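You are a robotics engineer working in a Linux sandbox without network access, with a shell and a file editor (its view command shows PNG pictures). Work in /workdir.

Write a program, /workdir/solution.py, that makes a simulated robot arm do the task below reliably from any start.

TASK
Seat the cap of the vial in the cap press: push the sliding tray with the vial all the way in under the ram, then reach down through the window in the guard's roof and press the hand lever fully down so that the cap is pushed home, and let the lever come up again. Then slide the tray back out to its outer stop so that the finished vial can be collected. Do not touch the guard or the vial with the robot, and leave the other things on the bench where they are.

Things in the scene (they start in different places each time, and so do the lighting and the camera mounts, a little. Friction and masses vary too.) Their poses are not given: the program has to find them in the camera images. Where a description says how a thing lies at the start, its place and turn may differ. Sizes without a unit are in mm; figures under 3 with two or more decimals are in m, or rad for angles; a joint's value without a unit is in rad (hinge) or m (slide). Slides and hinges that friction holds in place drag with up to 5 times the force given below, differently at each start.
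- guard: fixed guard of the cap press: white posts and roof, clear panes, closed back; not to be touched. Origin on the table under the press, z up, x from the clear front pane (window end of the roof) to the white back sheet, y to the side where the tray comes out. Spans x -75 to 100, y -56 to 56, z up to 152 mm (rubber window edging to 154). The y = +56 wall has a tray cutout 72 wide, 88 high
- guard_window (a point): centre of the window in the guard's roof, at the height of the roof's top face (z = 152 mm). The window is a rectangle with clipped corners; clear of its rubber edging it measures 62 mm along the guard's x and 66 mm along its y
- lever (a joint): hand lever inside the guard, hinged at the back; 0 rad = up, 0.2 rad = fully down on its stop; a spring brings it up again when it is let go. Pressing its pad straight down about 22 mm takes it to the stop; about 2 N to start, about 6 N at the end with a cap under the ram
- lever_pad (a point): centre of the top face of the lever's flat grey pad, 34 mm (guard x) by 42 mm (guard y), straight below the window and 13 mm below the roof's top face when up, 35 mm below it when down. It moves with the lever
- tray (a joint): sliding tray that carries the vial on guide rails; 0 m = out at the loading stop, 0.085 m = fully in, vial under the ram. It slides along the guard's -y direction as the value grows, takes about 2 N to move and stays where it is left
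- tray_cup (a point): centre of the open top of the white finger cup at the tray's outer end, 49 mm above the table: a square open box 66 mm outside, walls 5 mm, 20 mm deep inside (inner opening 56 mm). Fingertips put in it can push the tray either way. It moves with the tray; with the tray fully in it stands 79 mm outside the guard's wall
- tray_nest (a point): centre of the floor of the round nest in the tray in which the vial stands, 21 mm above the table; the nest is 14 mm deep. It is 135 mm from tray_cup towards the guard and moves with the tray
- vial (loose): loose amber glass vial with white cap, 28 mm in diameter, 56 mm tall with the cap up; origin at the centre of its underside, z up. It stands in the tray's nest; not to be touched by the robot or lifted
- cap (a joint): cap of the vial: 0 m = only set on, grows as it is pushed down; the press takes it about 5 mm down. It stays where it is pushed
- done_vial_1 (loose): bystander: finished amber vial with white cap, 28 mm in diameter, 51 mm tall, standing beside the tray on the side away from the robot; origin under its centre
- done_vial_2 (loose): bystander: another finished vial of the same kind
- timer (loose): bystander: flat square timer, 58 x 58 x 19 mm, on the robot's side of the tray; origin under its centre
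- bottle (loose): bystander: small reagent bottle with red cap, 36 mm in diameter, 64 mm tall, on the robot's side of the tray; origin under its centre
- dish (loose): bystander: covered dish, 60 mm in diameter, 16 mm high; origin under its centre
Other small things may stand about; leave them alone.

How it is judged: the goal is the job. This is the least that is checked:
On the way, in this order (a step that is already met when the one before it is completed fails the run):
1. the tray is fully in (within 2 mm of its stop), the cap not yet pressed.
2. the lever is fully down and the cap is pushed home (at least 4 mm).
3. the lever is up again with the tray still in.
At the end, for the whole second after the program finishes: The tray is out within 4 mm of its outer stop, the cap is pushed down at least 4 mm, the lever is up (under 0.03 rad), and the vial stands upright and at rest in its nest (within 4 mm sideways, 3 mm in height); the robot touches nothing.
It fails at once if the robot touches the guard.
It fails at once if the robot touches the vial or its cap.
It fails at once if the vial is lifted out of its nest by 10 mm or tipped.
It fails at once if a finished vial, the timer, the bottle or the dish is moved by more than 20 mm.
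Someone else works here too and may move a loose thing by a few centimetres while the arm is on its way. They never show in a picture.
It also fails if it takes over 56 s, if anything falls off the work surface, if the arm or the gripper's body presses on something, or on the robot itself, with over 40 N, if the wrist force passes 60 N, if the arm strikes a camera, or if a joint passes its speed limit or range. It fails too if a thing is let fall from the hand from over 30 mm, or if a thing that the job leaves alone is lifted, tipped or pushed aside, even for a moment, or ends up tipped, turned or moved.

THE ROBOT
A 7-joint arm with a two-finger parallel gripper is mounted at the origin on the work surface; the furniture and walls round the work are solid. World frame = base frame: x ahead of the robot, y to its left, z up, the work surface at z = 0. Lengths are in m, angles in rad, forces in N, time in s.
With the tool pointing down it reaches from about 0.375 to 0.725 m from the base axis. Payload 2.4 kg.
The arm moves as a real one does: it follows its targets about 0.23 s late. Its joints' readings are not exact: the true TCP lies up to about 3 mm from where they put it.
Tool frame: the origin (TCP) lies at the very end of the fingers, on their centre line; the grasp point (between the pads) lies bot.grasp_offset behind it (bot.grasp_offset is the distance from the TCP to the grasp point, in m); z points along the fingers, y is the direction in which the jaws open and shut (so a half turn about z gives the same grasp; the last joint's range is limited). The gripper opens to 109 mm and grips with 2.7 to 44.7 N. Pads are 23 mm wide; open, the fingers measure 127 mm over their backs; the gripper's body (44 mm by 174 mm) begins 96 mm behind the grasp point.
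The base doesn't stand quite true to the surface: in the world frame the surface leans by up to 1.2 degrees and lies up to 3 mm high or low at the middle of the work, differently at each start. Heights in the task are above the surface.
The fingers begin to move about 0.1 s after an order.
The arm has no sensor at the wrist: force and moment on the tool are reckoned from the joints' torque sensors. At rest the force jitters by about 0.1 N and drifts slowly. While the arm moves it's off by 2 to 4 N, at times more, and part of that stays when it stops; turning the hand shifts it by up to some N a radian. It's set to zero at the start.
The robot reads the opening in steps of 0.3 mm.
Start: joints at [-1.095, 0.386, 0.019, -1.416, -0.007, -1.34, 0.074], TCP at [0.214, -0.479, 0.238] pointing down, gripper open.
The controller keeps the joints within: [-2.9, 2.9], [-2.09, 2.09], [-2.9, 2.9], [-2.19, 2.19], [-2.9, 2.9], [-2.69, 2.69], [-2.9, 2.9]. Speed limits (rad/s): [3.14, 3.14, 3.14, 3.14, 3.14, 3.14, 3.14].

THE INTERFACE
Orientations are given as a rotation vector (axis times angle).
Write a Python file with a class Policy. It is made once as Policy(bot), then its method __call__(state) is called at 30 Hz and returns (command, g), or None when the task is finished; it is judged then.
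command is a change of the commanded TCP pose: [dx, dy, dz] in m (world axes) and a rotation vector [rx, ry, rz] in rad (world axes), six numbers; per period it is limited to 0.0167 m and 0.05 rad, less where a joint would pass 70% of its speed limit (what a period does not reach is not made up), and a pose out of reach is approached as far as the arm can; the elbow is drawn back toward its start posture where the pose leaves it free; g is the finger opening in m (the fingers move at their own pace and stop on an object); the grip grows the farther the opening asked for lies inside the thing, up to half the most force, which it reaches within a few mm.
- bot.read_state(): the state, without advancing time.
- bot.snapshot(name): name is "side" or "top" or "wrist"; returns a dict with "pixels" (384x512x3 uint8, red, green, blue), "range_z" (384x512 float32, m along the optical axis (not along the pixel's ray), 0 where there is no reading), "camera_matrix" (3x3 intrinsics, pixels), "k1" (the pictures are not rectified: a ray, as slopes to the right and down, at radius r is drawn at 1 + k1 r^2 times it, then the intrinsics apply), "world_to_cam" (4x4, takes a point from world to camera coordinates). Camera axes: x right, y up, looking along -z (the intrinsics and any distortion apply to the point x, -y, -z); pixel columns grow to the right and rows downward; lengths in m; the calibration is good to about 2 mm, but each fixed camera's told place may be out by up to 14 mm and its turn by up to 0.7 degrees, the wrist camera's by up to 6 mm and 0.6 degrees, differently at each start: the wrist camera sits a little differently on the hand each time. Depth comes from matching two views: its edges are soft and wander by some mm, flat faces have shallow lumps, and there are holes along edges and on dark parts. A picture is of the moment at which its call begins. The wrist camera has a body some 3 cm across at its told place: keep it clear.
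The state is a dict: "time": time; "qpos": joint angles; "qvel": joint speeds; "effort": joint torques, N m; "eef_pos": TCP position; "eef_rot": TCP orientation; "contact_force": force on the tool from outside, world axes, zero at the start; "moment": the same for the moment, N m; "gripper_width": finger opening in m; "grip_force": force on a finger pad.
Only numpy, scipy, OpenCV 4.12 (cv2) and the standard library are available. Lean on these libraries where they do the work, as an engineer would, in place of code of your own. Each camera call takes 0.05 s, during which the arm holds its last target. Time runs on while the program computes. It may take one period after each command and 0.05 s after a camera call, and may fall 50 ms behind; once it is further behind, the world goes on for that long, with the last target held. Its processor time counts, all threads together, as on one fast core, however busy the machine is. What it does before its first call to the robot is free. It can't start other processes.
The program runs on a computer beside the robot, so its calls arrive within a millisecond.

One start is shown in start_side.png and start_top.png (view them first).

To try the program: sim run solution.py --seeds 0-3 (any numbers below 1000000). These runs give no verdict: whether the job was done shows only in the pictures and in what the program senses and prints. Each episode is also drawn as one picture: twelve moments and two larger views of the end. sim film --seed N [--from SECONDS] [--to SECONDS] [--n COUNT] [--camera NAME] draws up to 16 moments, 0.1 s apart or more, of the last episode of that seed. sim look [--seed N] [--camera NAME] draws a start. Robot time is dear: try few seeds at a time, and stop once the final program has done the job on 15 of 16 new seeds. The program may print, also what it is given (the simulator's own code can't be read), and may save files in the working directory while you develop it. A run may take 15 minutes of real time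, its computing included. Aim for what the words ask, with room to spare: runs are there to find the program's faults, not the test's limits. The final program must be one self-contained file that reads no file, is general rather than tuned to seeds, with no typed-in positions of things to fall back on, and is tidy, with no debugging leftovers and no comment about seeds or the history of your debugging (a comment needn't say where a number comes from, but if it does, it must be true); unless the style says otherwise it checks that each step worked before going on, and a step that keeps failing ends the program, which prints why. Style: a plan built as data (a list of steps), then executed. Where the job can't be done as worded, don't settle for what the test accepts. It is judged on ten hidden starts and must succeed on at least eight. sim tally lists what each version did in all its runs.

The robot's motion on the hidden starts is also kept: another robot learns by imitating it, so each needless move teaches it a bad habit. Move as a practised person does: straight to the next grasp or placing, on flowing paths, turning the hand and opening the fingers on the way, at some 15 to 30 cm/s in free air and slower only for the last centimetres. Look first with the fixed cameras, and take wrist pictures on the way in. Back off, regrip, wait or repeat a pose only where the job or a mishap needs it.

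View /workdir/start_side.png

View /workdir/start_top.png

```bash
cd /workdir; ls -la; sim --help; sim run --help; sim look --help; sim film --help; python3 -c "import numpy, scipy, cv2; print(numpy.__version__, scipy.__version__, cv2.__version__)"; nproc; python3 -c "import matplotlib"
```

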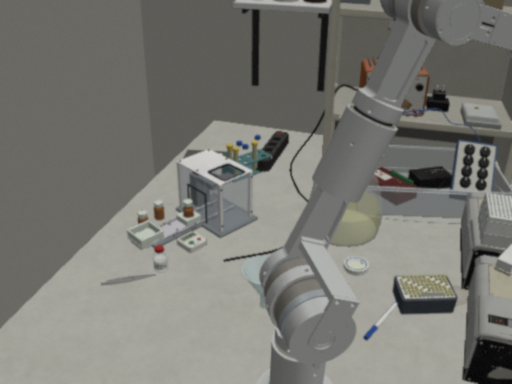

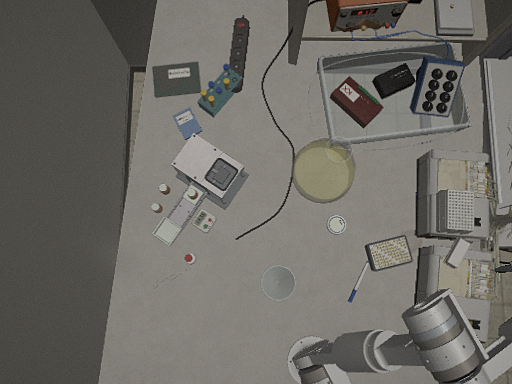

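```text
total 576
drwxr-xr-x  3 agent agent   4096 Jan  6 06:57 .
drwxr-xr-x 23 root  root    4096 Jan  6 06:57 ..
drwxr-xr-x  2 agent agent   4096 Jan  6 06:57 pics
-rw-r--r--  1 agent agent 236403 Jan  1  1970 start_side.png
-rw-r--r--  1 agent agent 338595 Jan  1  1970 start_top.png
usage: sim [-h] {run,look,film,tally} ...

positional arguments:
  {run,look,film,tally}

options:
  -h, --help            show this help message and exit
usage: sim run [-h] [--seeds SEEDS] [--film] program

positional arguments:
  program

options:
  -h, --help     show this help message and exit
  --seeds SEEDS
  --film
usage: sim look [-h] [--seed SEED] [--camera CAMERA]

options:
  -h, --help       show this help message and exit
  --seed SEED
  --camera CAMERA
usage: sim film [-h] [--seed SEED] [--from START] [--to STOP] [--n N]
                [--camera CAMERA]

options:
  -h, --help       show this help message and exit
  --seed SEED
  --from START
  --to STOP
  --n N
  --camera CAMERA
2.3.5 1.16.1 4.12.0
4
Traceback (most recent call last):
  File "<string>", line 1, in <module>
    import matplotlib
ModuleNotFoundError: No module named 'matplotlib'
```

```bash
cd /workdir; mkdir -p data; cat > probe0.py <<'E'
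import numpy as np, pickle, time, os
class Policy:
    def __init__(self, bot):
        self.bot=bot
    def __call__(self, s):
        d={'state':s,'go':self.bot.grasp_offset}
        for n in ('side','top','wrist'):
            d[n]=self.bot.snapshot(n)
        i=0
        while os.path.exists(f'data/start_{i}.pkl'): i+=1
        pickle.dump(d,open(f'data/start_{i}.pkl','wb'))
        print(i,s,self.bot.grasp_offset,[a for a in dir(self.bot) if a[0]!='_'])
        for n in ('side','top','wrist'):
            print(n,d[n]['camera_matrix'],d[n]['k1'],np.linalg.inv(d[n]['world_to_cam']).round(3))
        return None
E
sim run probe0.py --seeds 0-0; ls data pics; sim tally
```

```text
seed 0: ran (1.45 s)
  peaks (forces smoothed over 0.04 s; joint_speed as a share of its limit): {'wrist_N': 0.1, 'joint_speed': 0.0}
  printed:
    0 {'time': 0.0, 'qpos': array([-1.09267616,  0.38573246,  0.02184611, -1.41926814, -0.00472162,
           -1.3418018 ,  0.07496781]), 'qvel': array([-0.00307551, -0.00103047, -0.00330111, -0.0003236 , -0.00912598,
            0.00153002, -0.00320252]), 'effort': array([-1.28384035e-01, -2.38020050e+01, -1.04077304e+00,  8.52116496e+00,
           -3.72898865e-01,  3.62627552e-02,  1.70888238e-02]), 'eef_pos': array([ 0.21666704, -0.47614407,  0.23724978]), 'eef_rot': array([-2.63482404,  1.7005688 ,  0.00433569]), 'contact_force': array([0., 0., 0.]), 'moment': array([-0.00343764, -0.00222359, -0.00517076]), 'grip_force': 0.0, 'gripper_width': 0.108851} 0.0115 ['IKError', 'grasp_offset', 'read_state', 'snapshot']
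    side [[550.59319949   0.         258.65101737]
     [  0.         550.59319949 195.19167336]
     [  0.           0.           1.        ]] -0.1423230184699315 [[ 0.184  0.51  -0.84  -0.661]
     [-0.982  0.066 -0.176 -0.065]
     [-0.034  0.857  0.514  0.782]
     [ 0.     0.     0.     1.   ]]
    top [[464.01899898   0.         252.84041581]
     [  0.         464.01899898 195.47194433]
     [  0.           0.           1.        ]] -0.041372409632505325 [[-0.003  0.992 -0.129  0.304]
     [-1.    -0.004 -0.009  0.182]
     [-0.01   0.129  0.992  1.422]
     [ 0.     0.     0.     1.   ]]
    wrist [[274.02116233   0.         253.20914848]
     [  0.         274.02116233 194.44783163]
     [  0.           0.           1.        ]] -0.015177305649946573 [[-0.911  0.398  0.108  0.266]
     [-0.412 -0.877 -0.247 -0.542]
     [-0.003 -0.27   0.963  0.414]
     [ 0.     0.     0.     1.   ]]
1 run
data:
start_0.pkl

pics:
version 1, probe0.py: 1 runs, on seeds 0; peak wrist force 0 N, highest fall 0 mm, largest shift of a thing to be left alone 0 mm
The program as it stands hasn't run.
```

```bash
cd /workdir; sed -i '/print/d;/^        for n in (.side.,.top.,.wrist.):$/{x;s/^/x/;/xx/{x;d};x}' probe0.py; cat probe0.py; sim run probe0.py --seeds 1-11 | grep seed; ls data; sim look --seed 1; sim look --seed 1 --camera wrist; ls pics
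```

```text
import numpy as np, pickle, time, os
class Policy:
    def __init__(self, bot):
        self.bot=bot
    def __call__(self, s):
        d={'state':s,'go':self.bot.grasp_offset}
        for n in ('side','top','wrist'):
            d[n]=self.bot.snapshot(n)
        i=0
        while os.path.exists(f'data/start_{i}.pkl'): i+=1
        pickle.dump(d,open(f'data/start_{i}.pkl','wb'))
        return None
seed 1: ran (1.45 s)
seed 2: ran (1.45 s)
seed 3: ran (1.45 s)
seed 4: ran (1.45 s)
seed 5: ran (1.45 s)
seed 6: ran (1.45 s)
seed 7: ran (1.45 s)
seed 8: ran (1.45 s)
seed 9: ran (1.45 s)
seed 10: ran (1.45 s)
seed 11: ran (1.45 s)
start_0.pkl
start_1.pkl
start_10.pkl
start_11.pkl
start_2.pkl
start_3.pkl
start_4.pkl
start_5.pkl
start_6.pkl
start_7.pkl
start_8.pkl
start_9.pkl
picture: /workdir/pics/look_1.png
picture: /workdir/pics/look_2.png
look_1.png
look_2.png
```

```bash
cd /workdir; cat > v.py <<'E'
import pickle,numpy as np,cv2
D=[pickle.load(open(f'data/start_{i}.pkl','rb')) for i in range(12)]
for n in('top','side'):
    im=np.vstack([np.hstack([D[r*4+c][n]['pixels'] for c in range(4)]) for r in range(3)])
    cv2.imwrite(f'pics/all_{n}.png',im[...,::-1])
for d in D: print(np.linalg.inv(d['top']['world_to_cam'])[:3,3].round(3),np.linalg.inv(d['side']['world_to_cam'])[:3,3].round(3),d['top']['camera_matrix'][0,0],d['top']['k1'])
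E
python3 v.py
```

View /workdir/pics/all_top.png

View /workdir/pics/all_side.png

View /workdir/pics/look_2.png

```text
[0.304 0.182 1.422] [-0.661 -0.065  0.782] 464.01899898460726 -0.041372409632505325
[0.281 0.159 1.444] [-0.639 -0.063  0.794] 464.01899898460726 -0.041372409632505325
[0.316 0.192 1.41 ] [-0.63  -0.051  0.824] 464.01899898460726 -0.041372409632505325
[0.313 0.194 1.406] [-0.645 -0.05   0.824] 464.01899898460726 -0.041372409632505325
[0.272 0.171 1.433] [-0.678 -0.055  0.774] 464.01899898460726 -0.041372409632505325
[0.279 0.174 1.405] [-0.669 -0.083  0.767] 464.01899898460726 -0.041372409632505325
[0.283 0.192 1.435] [-0.631 -0.05   0.811] 464.01899898460726 -0.041372409632505325
[0.273 0.162 1.434] [-0.636 -0.076  0.79 ] 464.01899898460726 -0.041372409632505325
[0.297 0.166 1.442] [-0.651 -0.057  0.831] 464.01899898460726 -0.041372409632505325
[0.294 0.197 1.44 ] [-0.635 -0.067  0.803] 464.01899898460726 -0.041372409632505325
[0.26  0.194 1.405] [-0.66  -0.054  0.785] 464.01899898460726 -0.041372409632505325
[0.307 0.167 1.444] [-0.637 -0.035  0.802] 464.01899898460726 -0.041372409632505325
```

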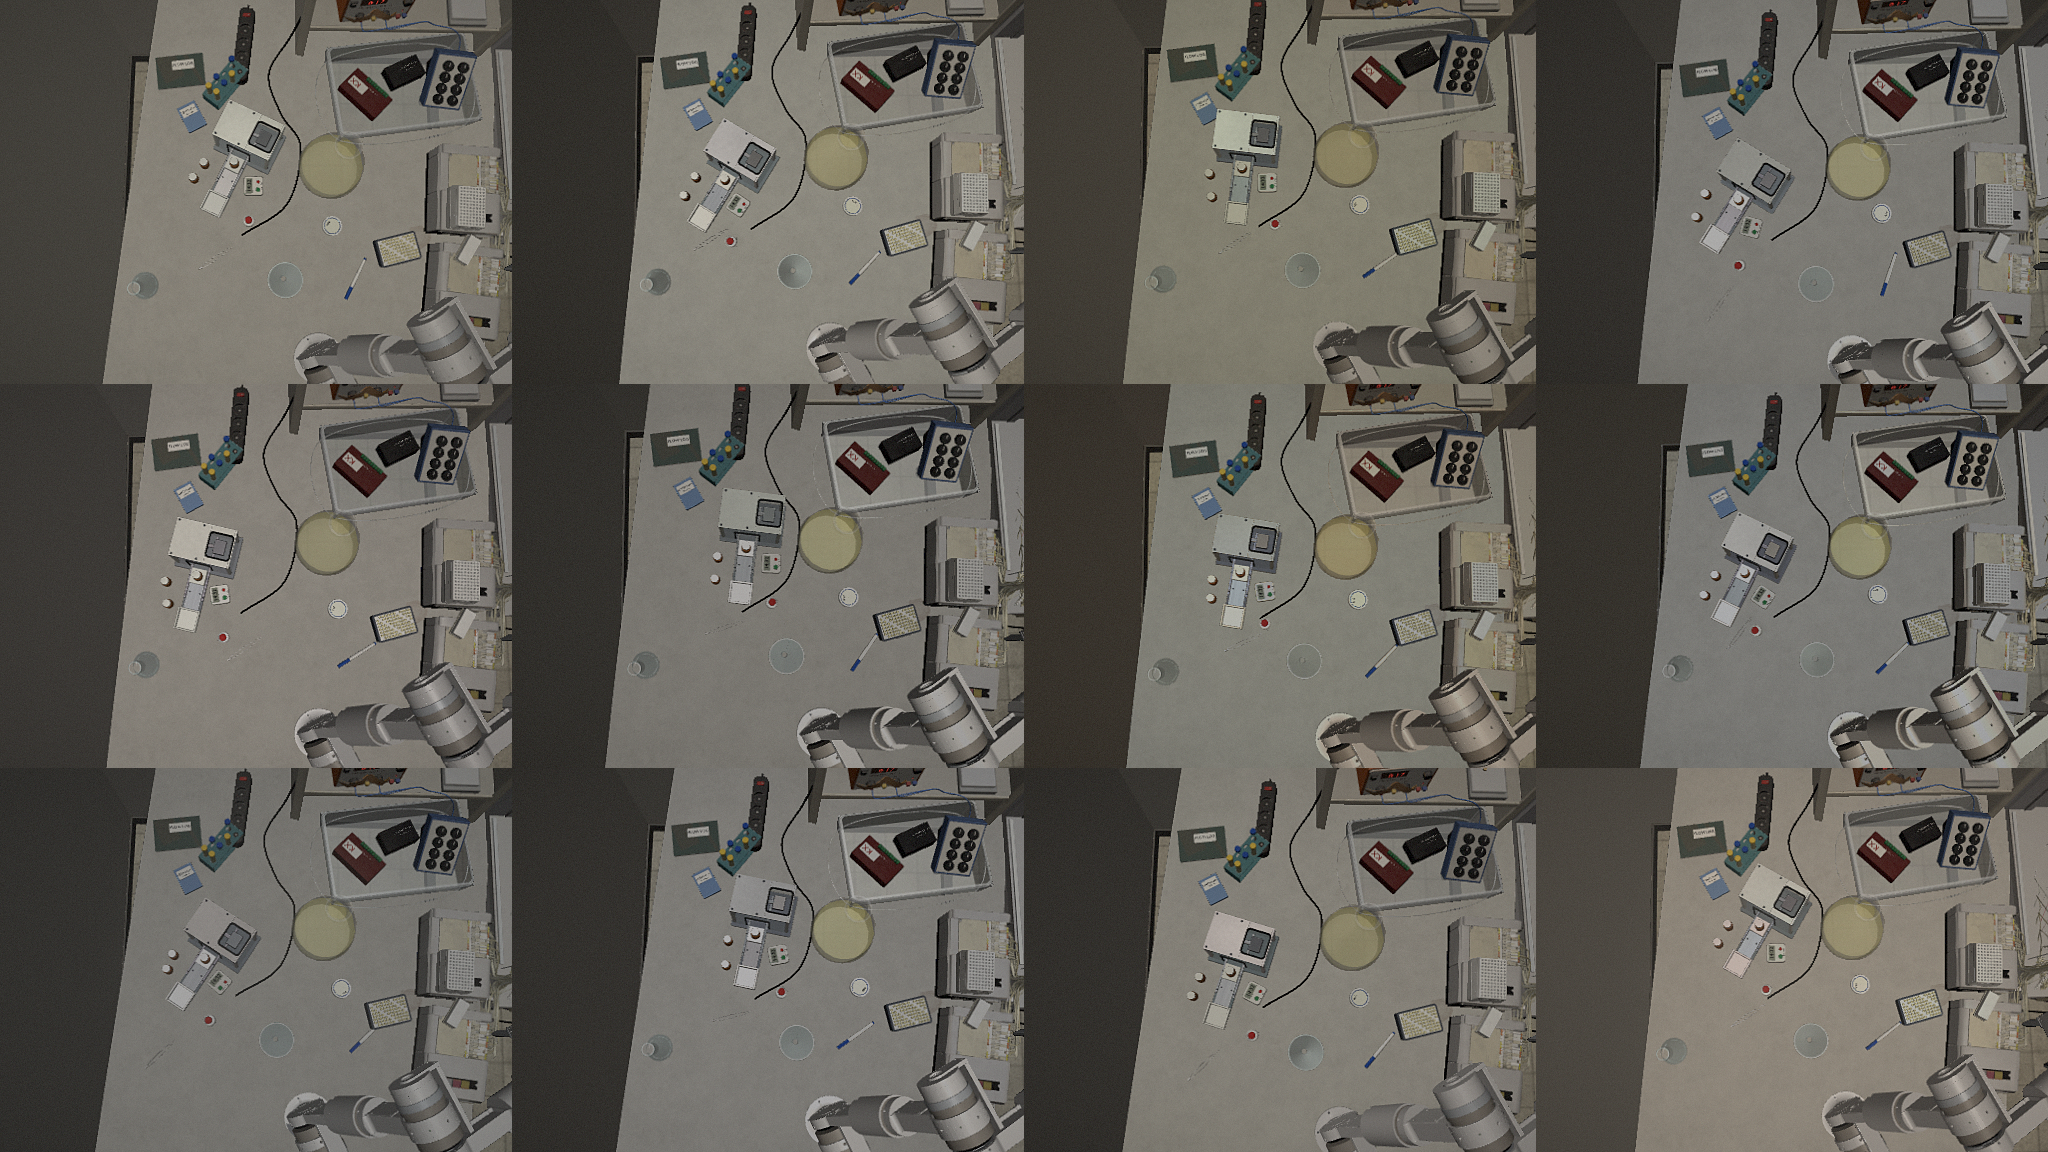

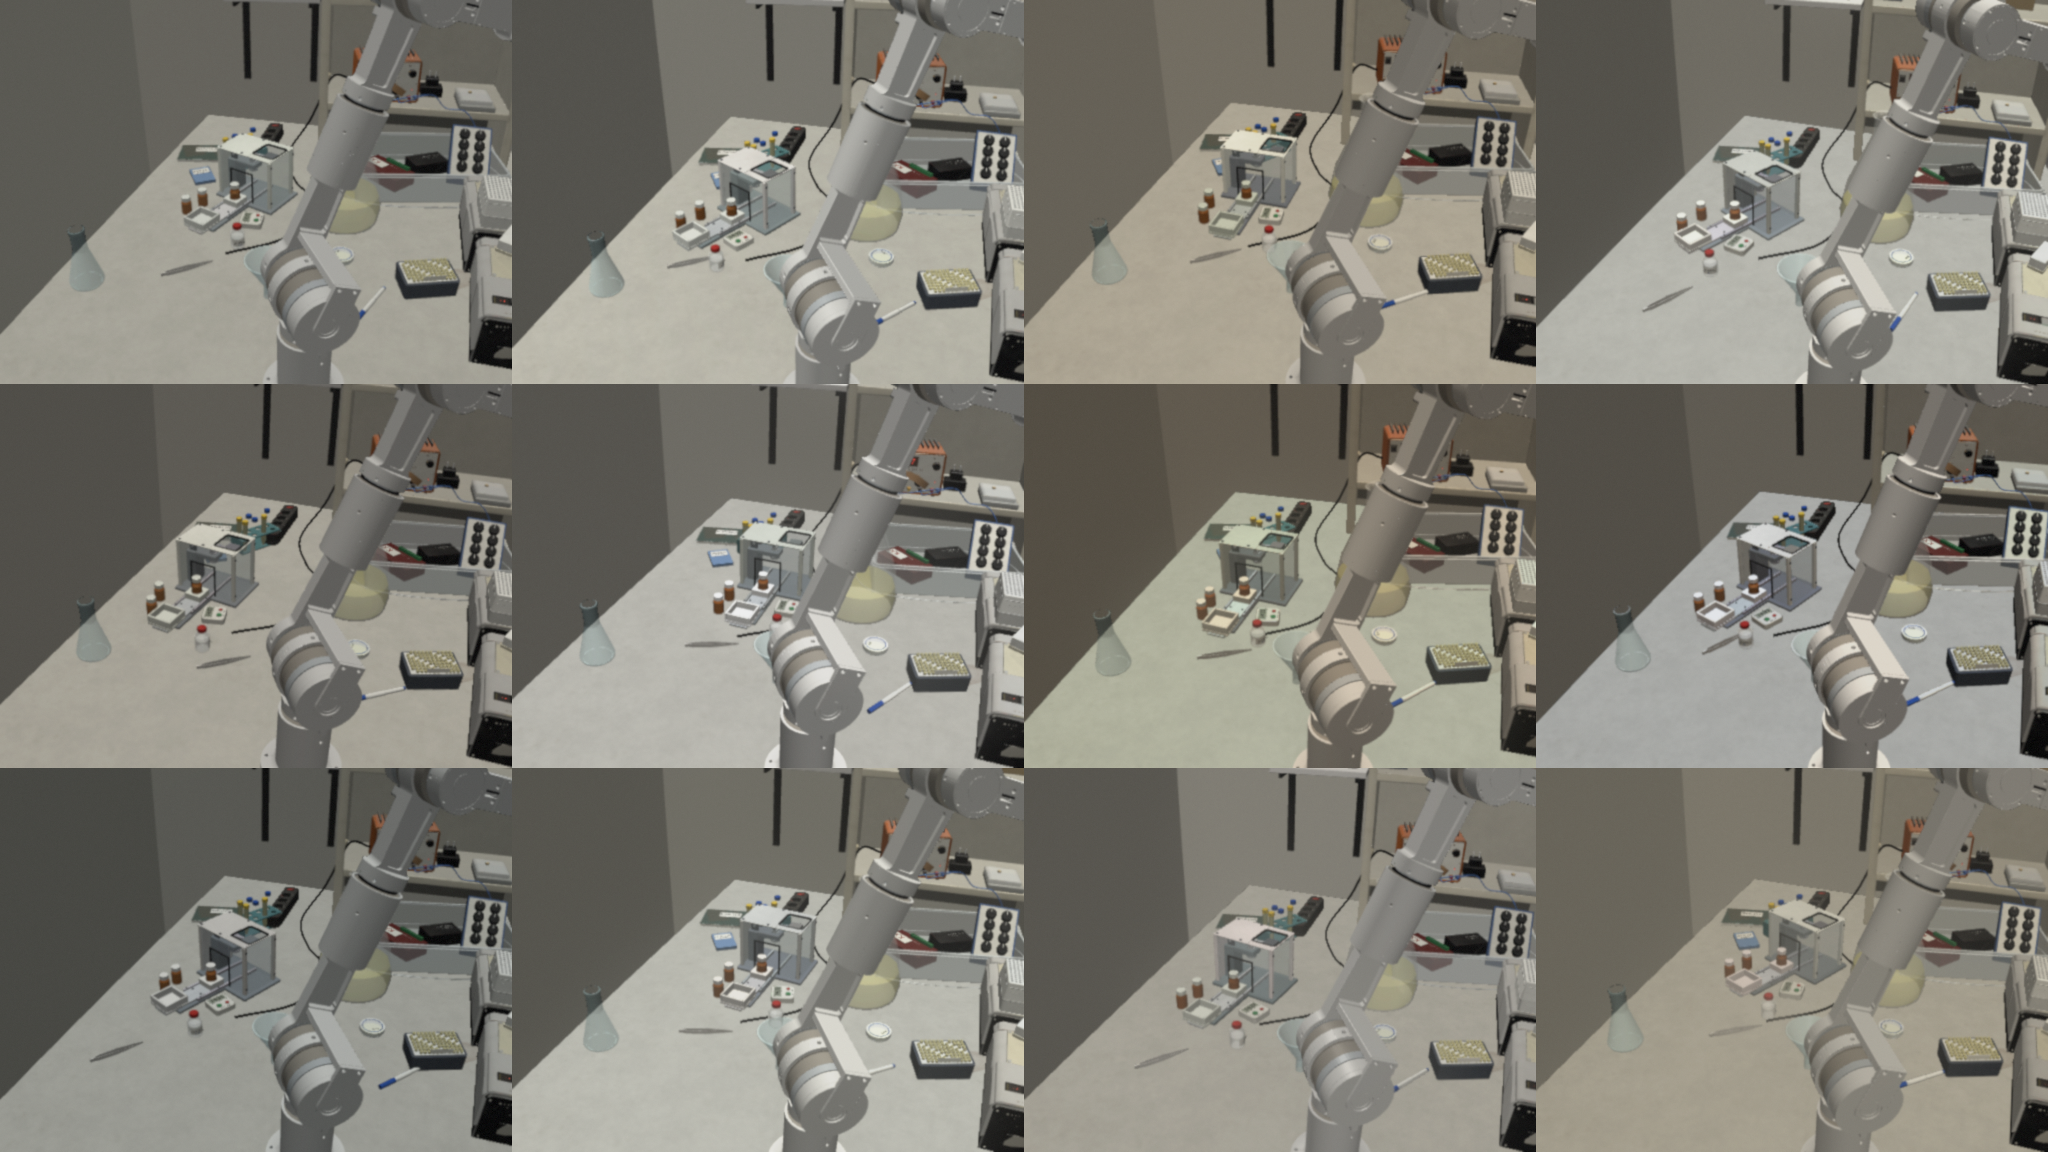

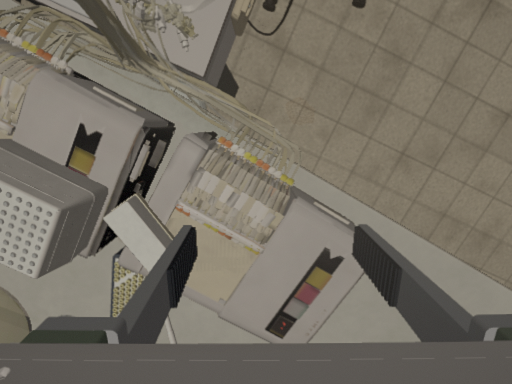

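```bash
cd /workdir; cat > lib.py <<'E'
import pickle,numpy as np,cv2
def load(i): return pickle.load(open(f'data/start_{i}.pkl','rb'))
def rays(s):
    K=s['camera_matrix'];v,u=np.mgrid[:384,:512]
    x=(u-K[0,2])/K[0,0];y=(v-K[1,2])/K[1,1]
    xu,yu=x,y
    for _ in range(8):
        f=1+s['k1']*(xu**2+yu**2);xu,yu=x/f,y/f
    return np.dstack([xu,-yu,-np.ones_like(x)])
def cloud(s):
    T=np.linalg.inv(s['world_to_cam']);z=s['range_z']
    P=(rays(s)*z[...,None])@T[:3,:3].T+T[:3,3]
    P[z<=0]=np.nan
    return P
def cm(z,lo,hi):
    g=np.clip((np.nan_to_num(z,nan=lo)-lo)/(hi-lo),0,1)
    c=cv2.applyColorMap((g*255).astype(np.uint8),cv2.COLORMAP_TURBO);c[np.isnan(z)]=0;return c
E
cat > v.py <<'E'
from lib import *
rows=[]
for i in (0,3):
    d=load(i);P=cloud(d['top'])
    a=d['top']['pixels'][70:270,130:330,::-1];b=cm(P[70:270,130:330,2],-.02,.18)
    rows.append(np.hstack([cv2.resize(x,None,fx=3,fy=3,interpolation=cv2.INTER_NEAREST) for x in(a,b)]+[cv2.resize(cm(P[...,2],-.02,.4),(800,600))]))
cv2.imwrite('pics/t.png',np.vstack(rows))
d=load(0);s=d['wrist'];P=cloud(s)
from scipy.spatial.transform import Rotation as R
Rt=R.from_rotvec(d['state']['eef_rot']).as_matrix();p=d['state']['eef_pos']
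T=np.linalg.inv(s['world_to_cam']);print(Rt.round(3));print(Rt.T@(T[:3,3]-p),(Rt.T@T[:3,:3]).round(3))
for i in range(12):
    d=load(i);s=d['wrist'];Rt=R.from_rotvec(d['state']['eef_rot']).as_matrix();p=d['state']['eef_pos']
    T=np.linalg.inv(s['world_to_cam']);print((Rt.T@(T[:3,3]-p)).round(4),R.from_matrix(Rt.T@T[:3,:3]).as_rotvec().round(3),p.round(3))
cv2.imwrite('pics/w.png',np.hstack([s['pixels'][...,::-1],cm(np.where(s['range_z']>0,s['range_z'],np.nan),0,.5)]))
E
python3 v.py
```

View /workdir/pics/t.png

View /workdir/pics/w.png

```text
[[ 0.412 -0.911  0.001]
 [-0.911 -0.412  0.006]
 [-0.005 -0.003 -1.   ]]
[ 0.07899354 -0.01818354 -0.17699257] [[ 0.     0.964  0.265]
 [ 1.    -0.     0.   ]
 [ 0.     0.265 -0.964]]
[ 0.079  -0.0182 -0.177 ] [2.079 2.078 0.28 ] [ 0.217 -0.476  0.237]
[ 0.079  -0.0182 -0.177 ] [2.079 2.078 0.28 ] [ 0.217 -0.476  0.237]
[ 0.079  -0.0182 -0.177 ] [2.079 2.078 0.28 ] [ 0.215 -0.478  0.237]
[ 0.079  -0.0182 -0.177 ] [2.079 2.078 0.28 ] [ 0.215 -0.478  0.237]
[ 0.079  -0.0182 -0.177 ] [2.079 2.078 0.28 ] [ 0.218 -0.478  0.237]
[ 0.079  -0.0182 -0.177 ] [2.079 2.078 0.28 ] [ 0.217 -0.477  0.238]
[ 0.079  -0.0182 -0.177 ] [2.079 2.078 0.28 ] [ 0.215 -0.478  0.237]
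[ 0.079  -0.0182 -0.177 ] [2.079 2.078 0.28 ] [ 0.217 -0.476  0.237]
[ 0.079  -0.0182 -0.177 ] [2.079 2.078 0.28 ] [ 0.215 -0.478  0.238]
[ 0.079  -0.0182 -0.177 ] [2.079 2.078 0.28 ] [ 0.215 -0.478  0.237]
[ 0.079  -0.0182 -0.177 ] [2.079 2.078 0.28 ] [ 0.218 -0.478  0.238]
[ 0.079  -0.0182 -0.177 ] [2.079 2.078 0.28 ] [ 0.215 -0.477  0.237]
```

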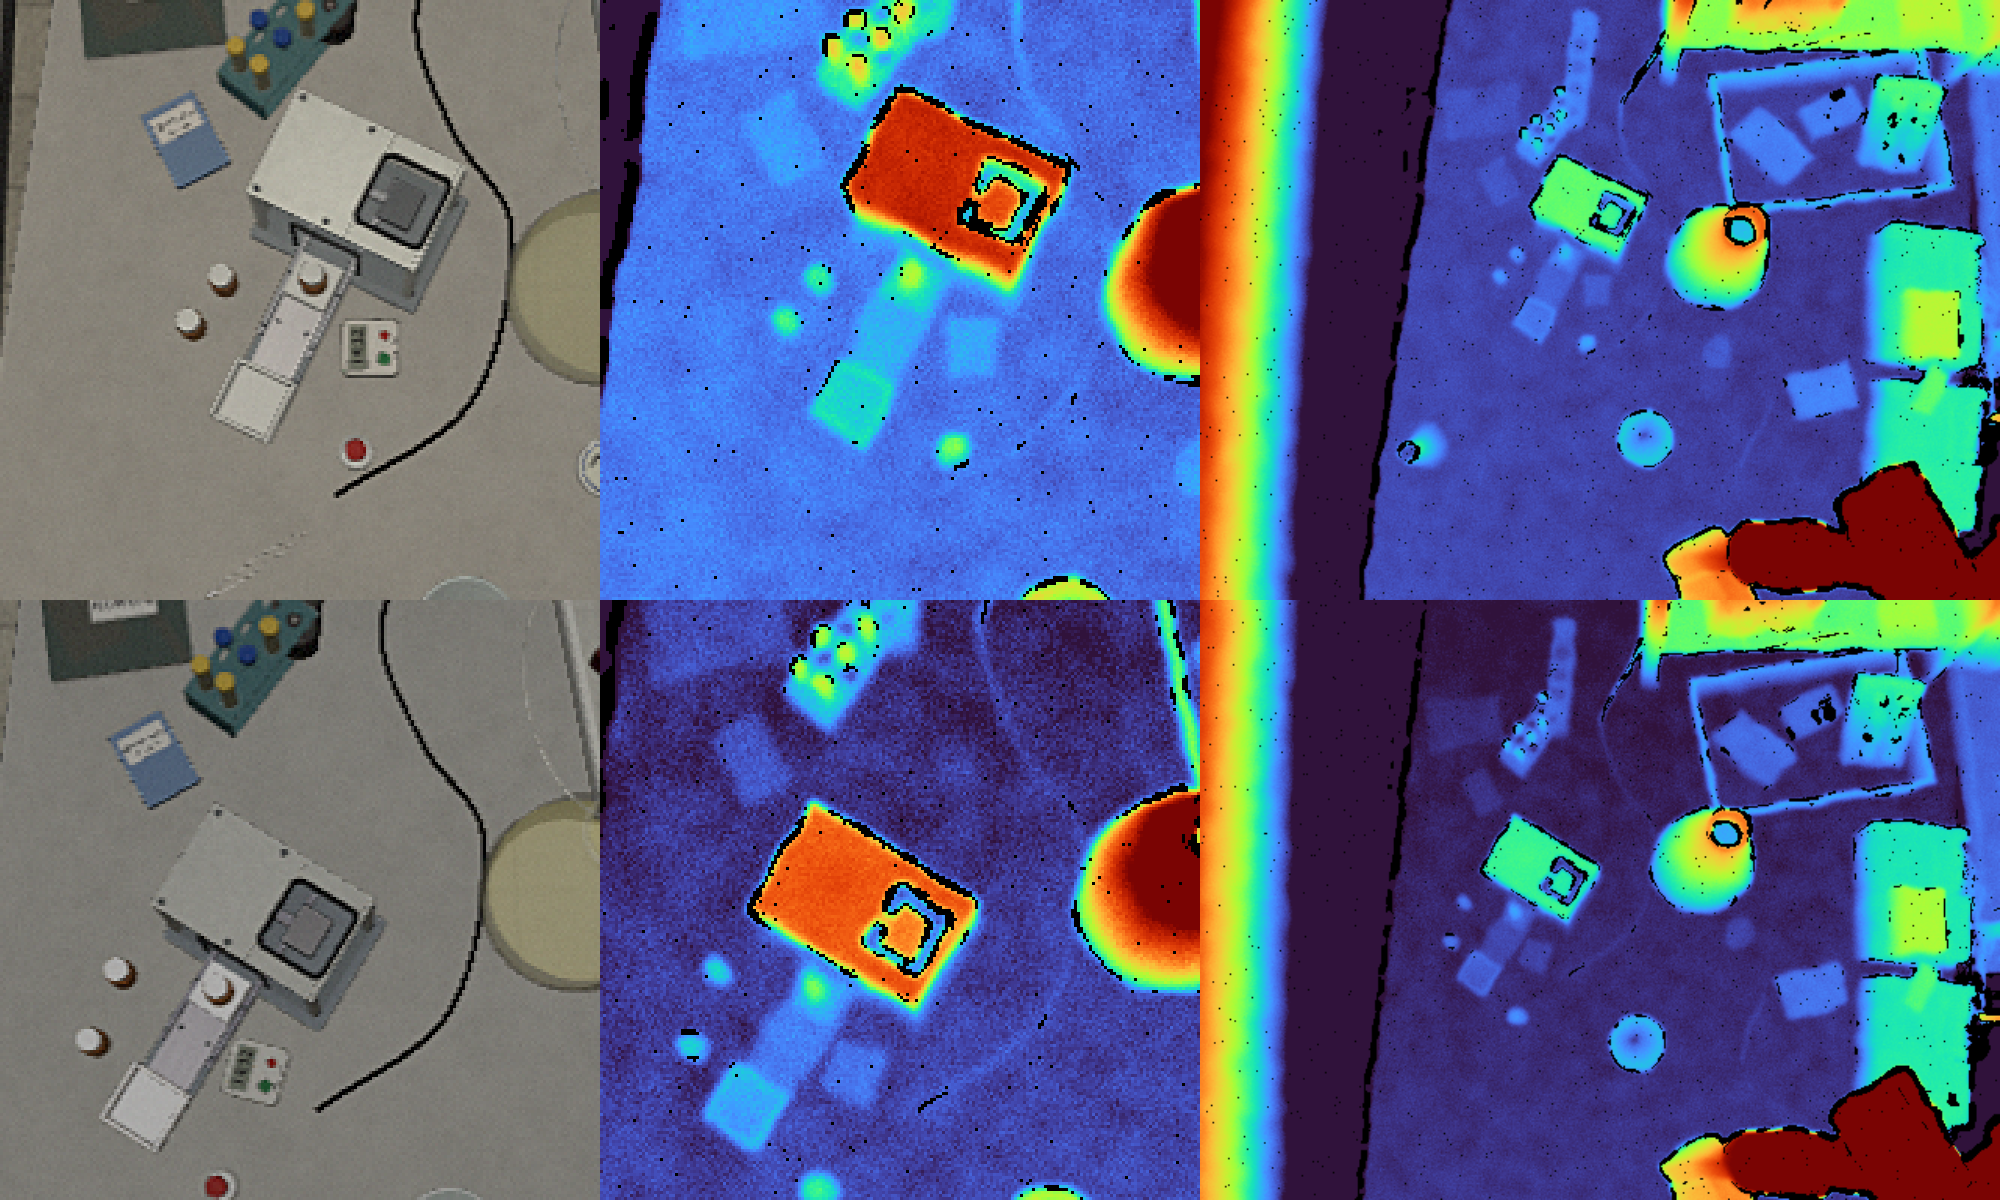

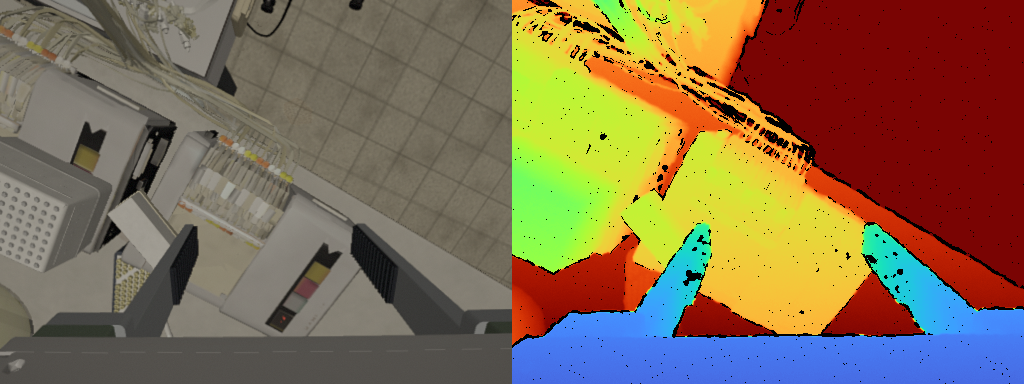

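```bash
cd /workdir; cat > v.py <<'E'
from lib import *
from scipy import ndimage as ndi
out=[]
for i in range(12):
    d=load(i);P=cloud(d['top']);ok=np.isfinite(P[...,2])
    r=np.hypot(P[...,0],P[...,1])
    m=ok&(r>.25)&(r<.8)&(abs(P[...,2])<.05)
    Q=P[m];A=np.c_[Q[:,:2],np.ones(len(Q))];k=np.ones(len(Q),bool)
    for t in(.02,.01,.006,.004,.004):
        c=np.linalg.lstsq(A[k],Q[k,2],rcond=None)[0];k=abs(A@c-Q[:,2])<t
    H=P[...,2]-(P[...,0]*c[0]+P[...,1]*c[1]+c[2])
    lab,n=ndi.label(abs(H-.152)<.012)
    for j in range(1,n+1):
        q=P[lab==j]
        if len(q)<700:continue
        (cx,cy),(w,h),a=cv2.minAreaRect((q[:,:2]*1000).astype(np.float32))
        print(i,c.round(3),len(q),np.round([cx,cy,w,h,a]),np.median(H[lab==j]).round(4))
    if i<4:
        g=np.full((700,600),np.nan);u=((0.7-P[...,1])*400);v=((1.0-P[...,0])*400)
        kk=ok&(u>0)&(u<599)&(v>0)&(v<500);g=np.full((500,600),-1.);np.maximum.at(g,(v[kk].astype(int),u[kk].astype(int)),H[kk]);g=ndi.maximum_filter(g,2);g[g==-1]=np.nan
        im=cm(g,0,.4)
        for rr in(.375,.5,.725):cv2.circle(im,(280,400),int(rr*400),(255,255,255))
        cv2.circle(im,(int((.7+.479)*400),int((1-.214)*400)),4,(255,255,255),-1)
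        out.append(im)
    f=ok&(np.hypot(P[...,0]-.55,P[...,1]+.02)<.1);print('   flask',H[f].max().round(3),P[f][H[f].argmax()].round(3))
cv2.imwrite('pics/t.png',np.vstack([np.hstack(out[:2]),np.hstack(out[2:])]))
E
python3 v.py
```

View /workdir/pics/t.png

```text
0 [-0.003  0.01   0.007] 1472 [ 511.  778.   16. 1085.   89.] 0.1522
0 [-0.003  0.01   0.007] 1599 [655. 209. 172. 115.  63.] 0.1516
   flask 0.317 [ 0.589 -0.059  0.321]
1 [0.007 0.017 0.007] 1547 [ 513.  779.   16. 1106.   90.] 0.1519
1 [0.007 0.017 0.007] 1480 [589. 256. 169. 110.  56.] 0.1519
   flask 0.316 [ 0.598 -0.049  0.326]
2 [-0.018  0.007  0.002] 1489 [ 477.  796. 1079.   12.    0.] 0.1523
2 [-0.018  0.007  0.002] 1569 [610. 276. 167. 111.  82.] 0.1511
   flask 0.317 [ 0.586 -0.006  0.307]
3 [-0.015 -0.003 -0.001] 1445 [ 534.  786.   17. 1090.   89.] 0.152
3 [-0.015 -0.003 -0.001] 1589 [540. 275. 174. 109.  57.] 0.1507
   flask 0.312 [ 0.578 -0.048  0.303]
4 [ 0.017 -0.004 -0.004] 1428 [ 490.  769. 1105.   13.    0.] 0.1521
4 [ 0.017 -0.004 -0.004] 1519 [549. 316. 172. 114.  76.] 0.1512
   flask 0.314 [ 0.576 -0.066  0.32 ]
5 [ 0.018  0.014 -0.012] 1570 [ 483.  776. 1069.   15.    0.] 0.1525
5 [ 0.018  0.014 -0.012] 1593 [633. 194. 168. 115.  84.] 0.1517
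   flask 0.311 [ 0.569 -0.067  0.308]
6 [-0.006 -0.005  0.011] 1450 [ 520.  771.   16. 1099.   90.] 0.1522
6 [-0.006 -0.005  0.011] 1485 [581. 257. 169. 113.  79.] 0.1504
   flask 0.313 [ 0.592 -0.056  0.32 ]
7 [-0.     0.017 -0.011] 1483 [ 515.  777.   13. 1115.   89.] 0.1526
7 [-0.     0.017 -0.011] 1518 [566. 269. 175. 111.  62.] 0.1502
   flask 0.313 [ 0.577 -0.064  0.302]
8 [-0.011 -0.004  0.009] 1523 [ 467.  777. 1112.   17.    0.] 0.1525
8 [-0.011 -0.004  0.009] 1445 [536. 267. 171. 107.  58.] 0.1512
   flask 0.315 [ 0.588 -0.024  0.318]
9 [-0.011 -0.011  0.009] 1476 [ 506.  787.   17. 1120.   90.] 0.1519
9 [-0.011 -0.011  0.009] 1486 [653. 212. 167. 116.  80.] 0.1512
   flask 0.315 [ 0.59  -0.054  0.318]
10 [ 0.001 -0.009  0.001] 1484 [ 494.  780. 1092.   14.    0.] 0.1521
10 [ 0.001 -0.009  0.001] 1576 [523. 295. 168. 111.  72.] 0.1504
   flask 0.317 [ 0.557 -0.053  0.318]
11 [-0.016  0.016  0.005] 1411 [ 508.  783.   16. 1102.   90.] 0.1517
11 [-0.016  0.016  0.005] 1486 [654. 200. 168. 112.  58.] 0.1513
   flask 0.316 [ 0.585 -0.055  0.31 ]
```

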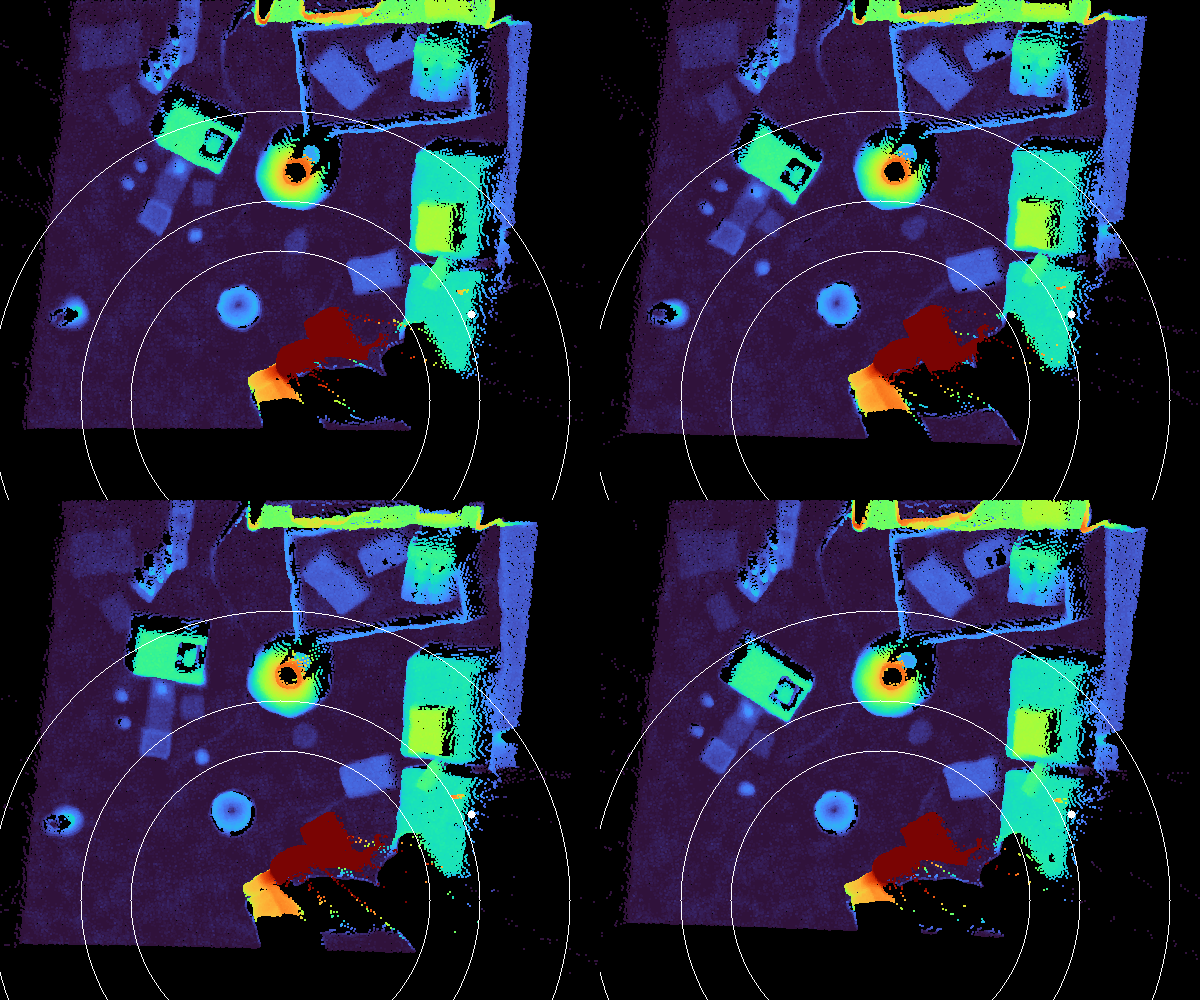

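```bash
cd /workdir; cat >> lib.py <<'E'
from scipy import ndimage as ndi
def project(s,P):
    c=P@s['world_to_cam'][:3,:3].T+s['world_to_cam'][:3,3]
    x=c[...,0]/-c[...,2];y=c[...,1]/c[...,2];f=1+s['k1']*(x*x+y*y);K=s['camera_matrix']
    return (K[0,0]*x*f+K[0,2]).astype(np.float32),(K[1,1]*y*f+K[1,2]).astype(np.float32)
def coarse(s):
    P=cloud(s);ok=np.isfinite(P[...,2]);r=np.hypot(P[...,0],P[...,1])
    m=ok&(r>.25)&(r<.8)&(abs(P[...,2])<.05)
    Q=P[m][::5];A=np.c_[Q[:,:2],np.ones(len(Q))];k=np.ones(len(Q),bool)
    for t in(.02,.01,.006,.004,.004):
        c=np.linalg.lstsq(A[k],Q[k,2],rcond=None)[0];k=abs(A@c-Q[:,2])<t
    H=P[...,2]-(P[...,0]*c[0]+P[...,1]*c[1]+c[2])
    lab,n=ndi.label(abs(H-.152)<.012)
    for j in range(1,n+1):
        q=P[lab==j]
        if len(q)<700:continue
        (cx,cy),(w,h),a=cv2.minAreaRect((q[:,:2]*1000).astype(np.float32))
        if w<h:w,h,a=h,w,a+90
        if abs(w-175)<20 and abs(h-112)<20:break
    a=np.radians(a);ex=np.array([np.cos(a),np.sin(a)]);ce=np.array([cx,cy])/1000
    if (q[:,:2].mean(0)-ce)@ex<0:ex=-ex;a+=np.pi
    o=ce-.0125*ex
    return np.r_[o,c@np.r_[o,1]],a,c
E
cat > v.py <<'E'
from lib import *
out=[]
for i in range(4):
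    s=load(i)['top'];o,a,c=coarse(s);print(o,np.degrees(a))
    for z in(.154,.049):
        gy,gx=np.mgrid[-.08:.28:.0005,-.11:.13:.0005]
        X=o[0]+gx*np.cos(a)-gy*np.sin(a);Y=o[1]+gx*np.sin(a)+gy*np.cos(a);Z=c[0]*X+c[1]*Y+c[2]+z
        u,v=project(s,np.dstack([X,Y,Z]));im=cv2.remap(s['pixels'],u,v,cv2.INTER_CUBIC)[...,::-1].copy()
        cv2.line(im,(220,0),(220,720),(0,0,255));cv2.line(im,(0,160),(480,160),(0,0,255));cv2.line(im,(0,600),(480,600),(0,0,255))
        out.append(im)
cv2.imwrite('pics/t.png',np.vstack([np.hstack(out[::2]),np.hstack(out[1::2])]))
E
python3 v.py
```

View /workdir/pics/t.png

```text
[0.64940564 0.19766051 0.00693071] 62.58613204956055
[0.58193497 0.24553896 0.01556601] 55.89036178588867
[ 0.60861922  0.2632562  -0.00781715] 82.17794799804688
[ 0.5336507   0.26488411 -0.00922821] 57.49072265624999
```

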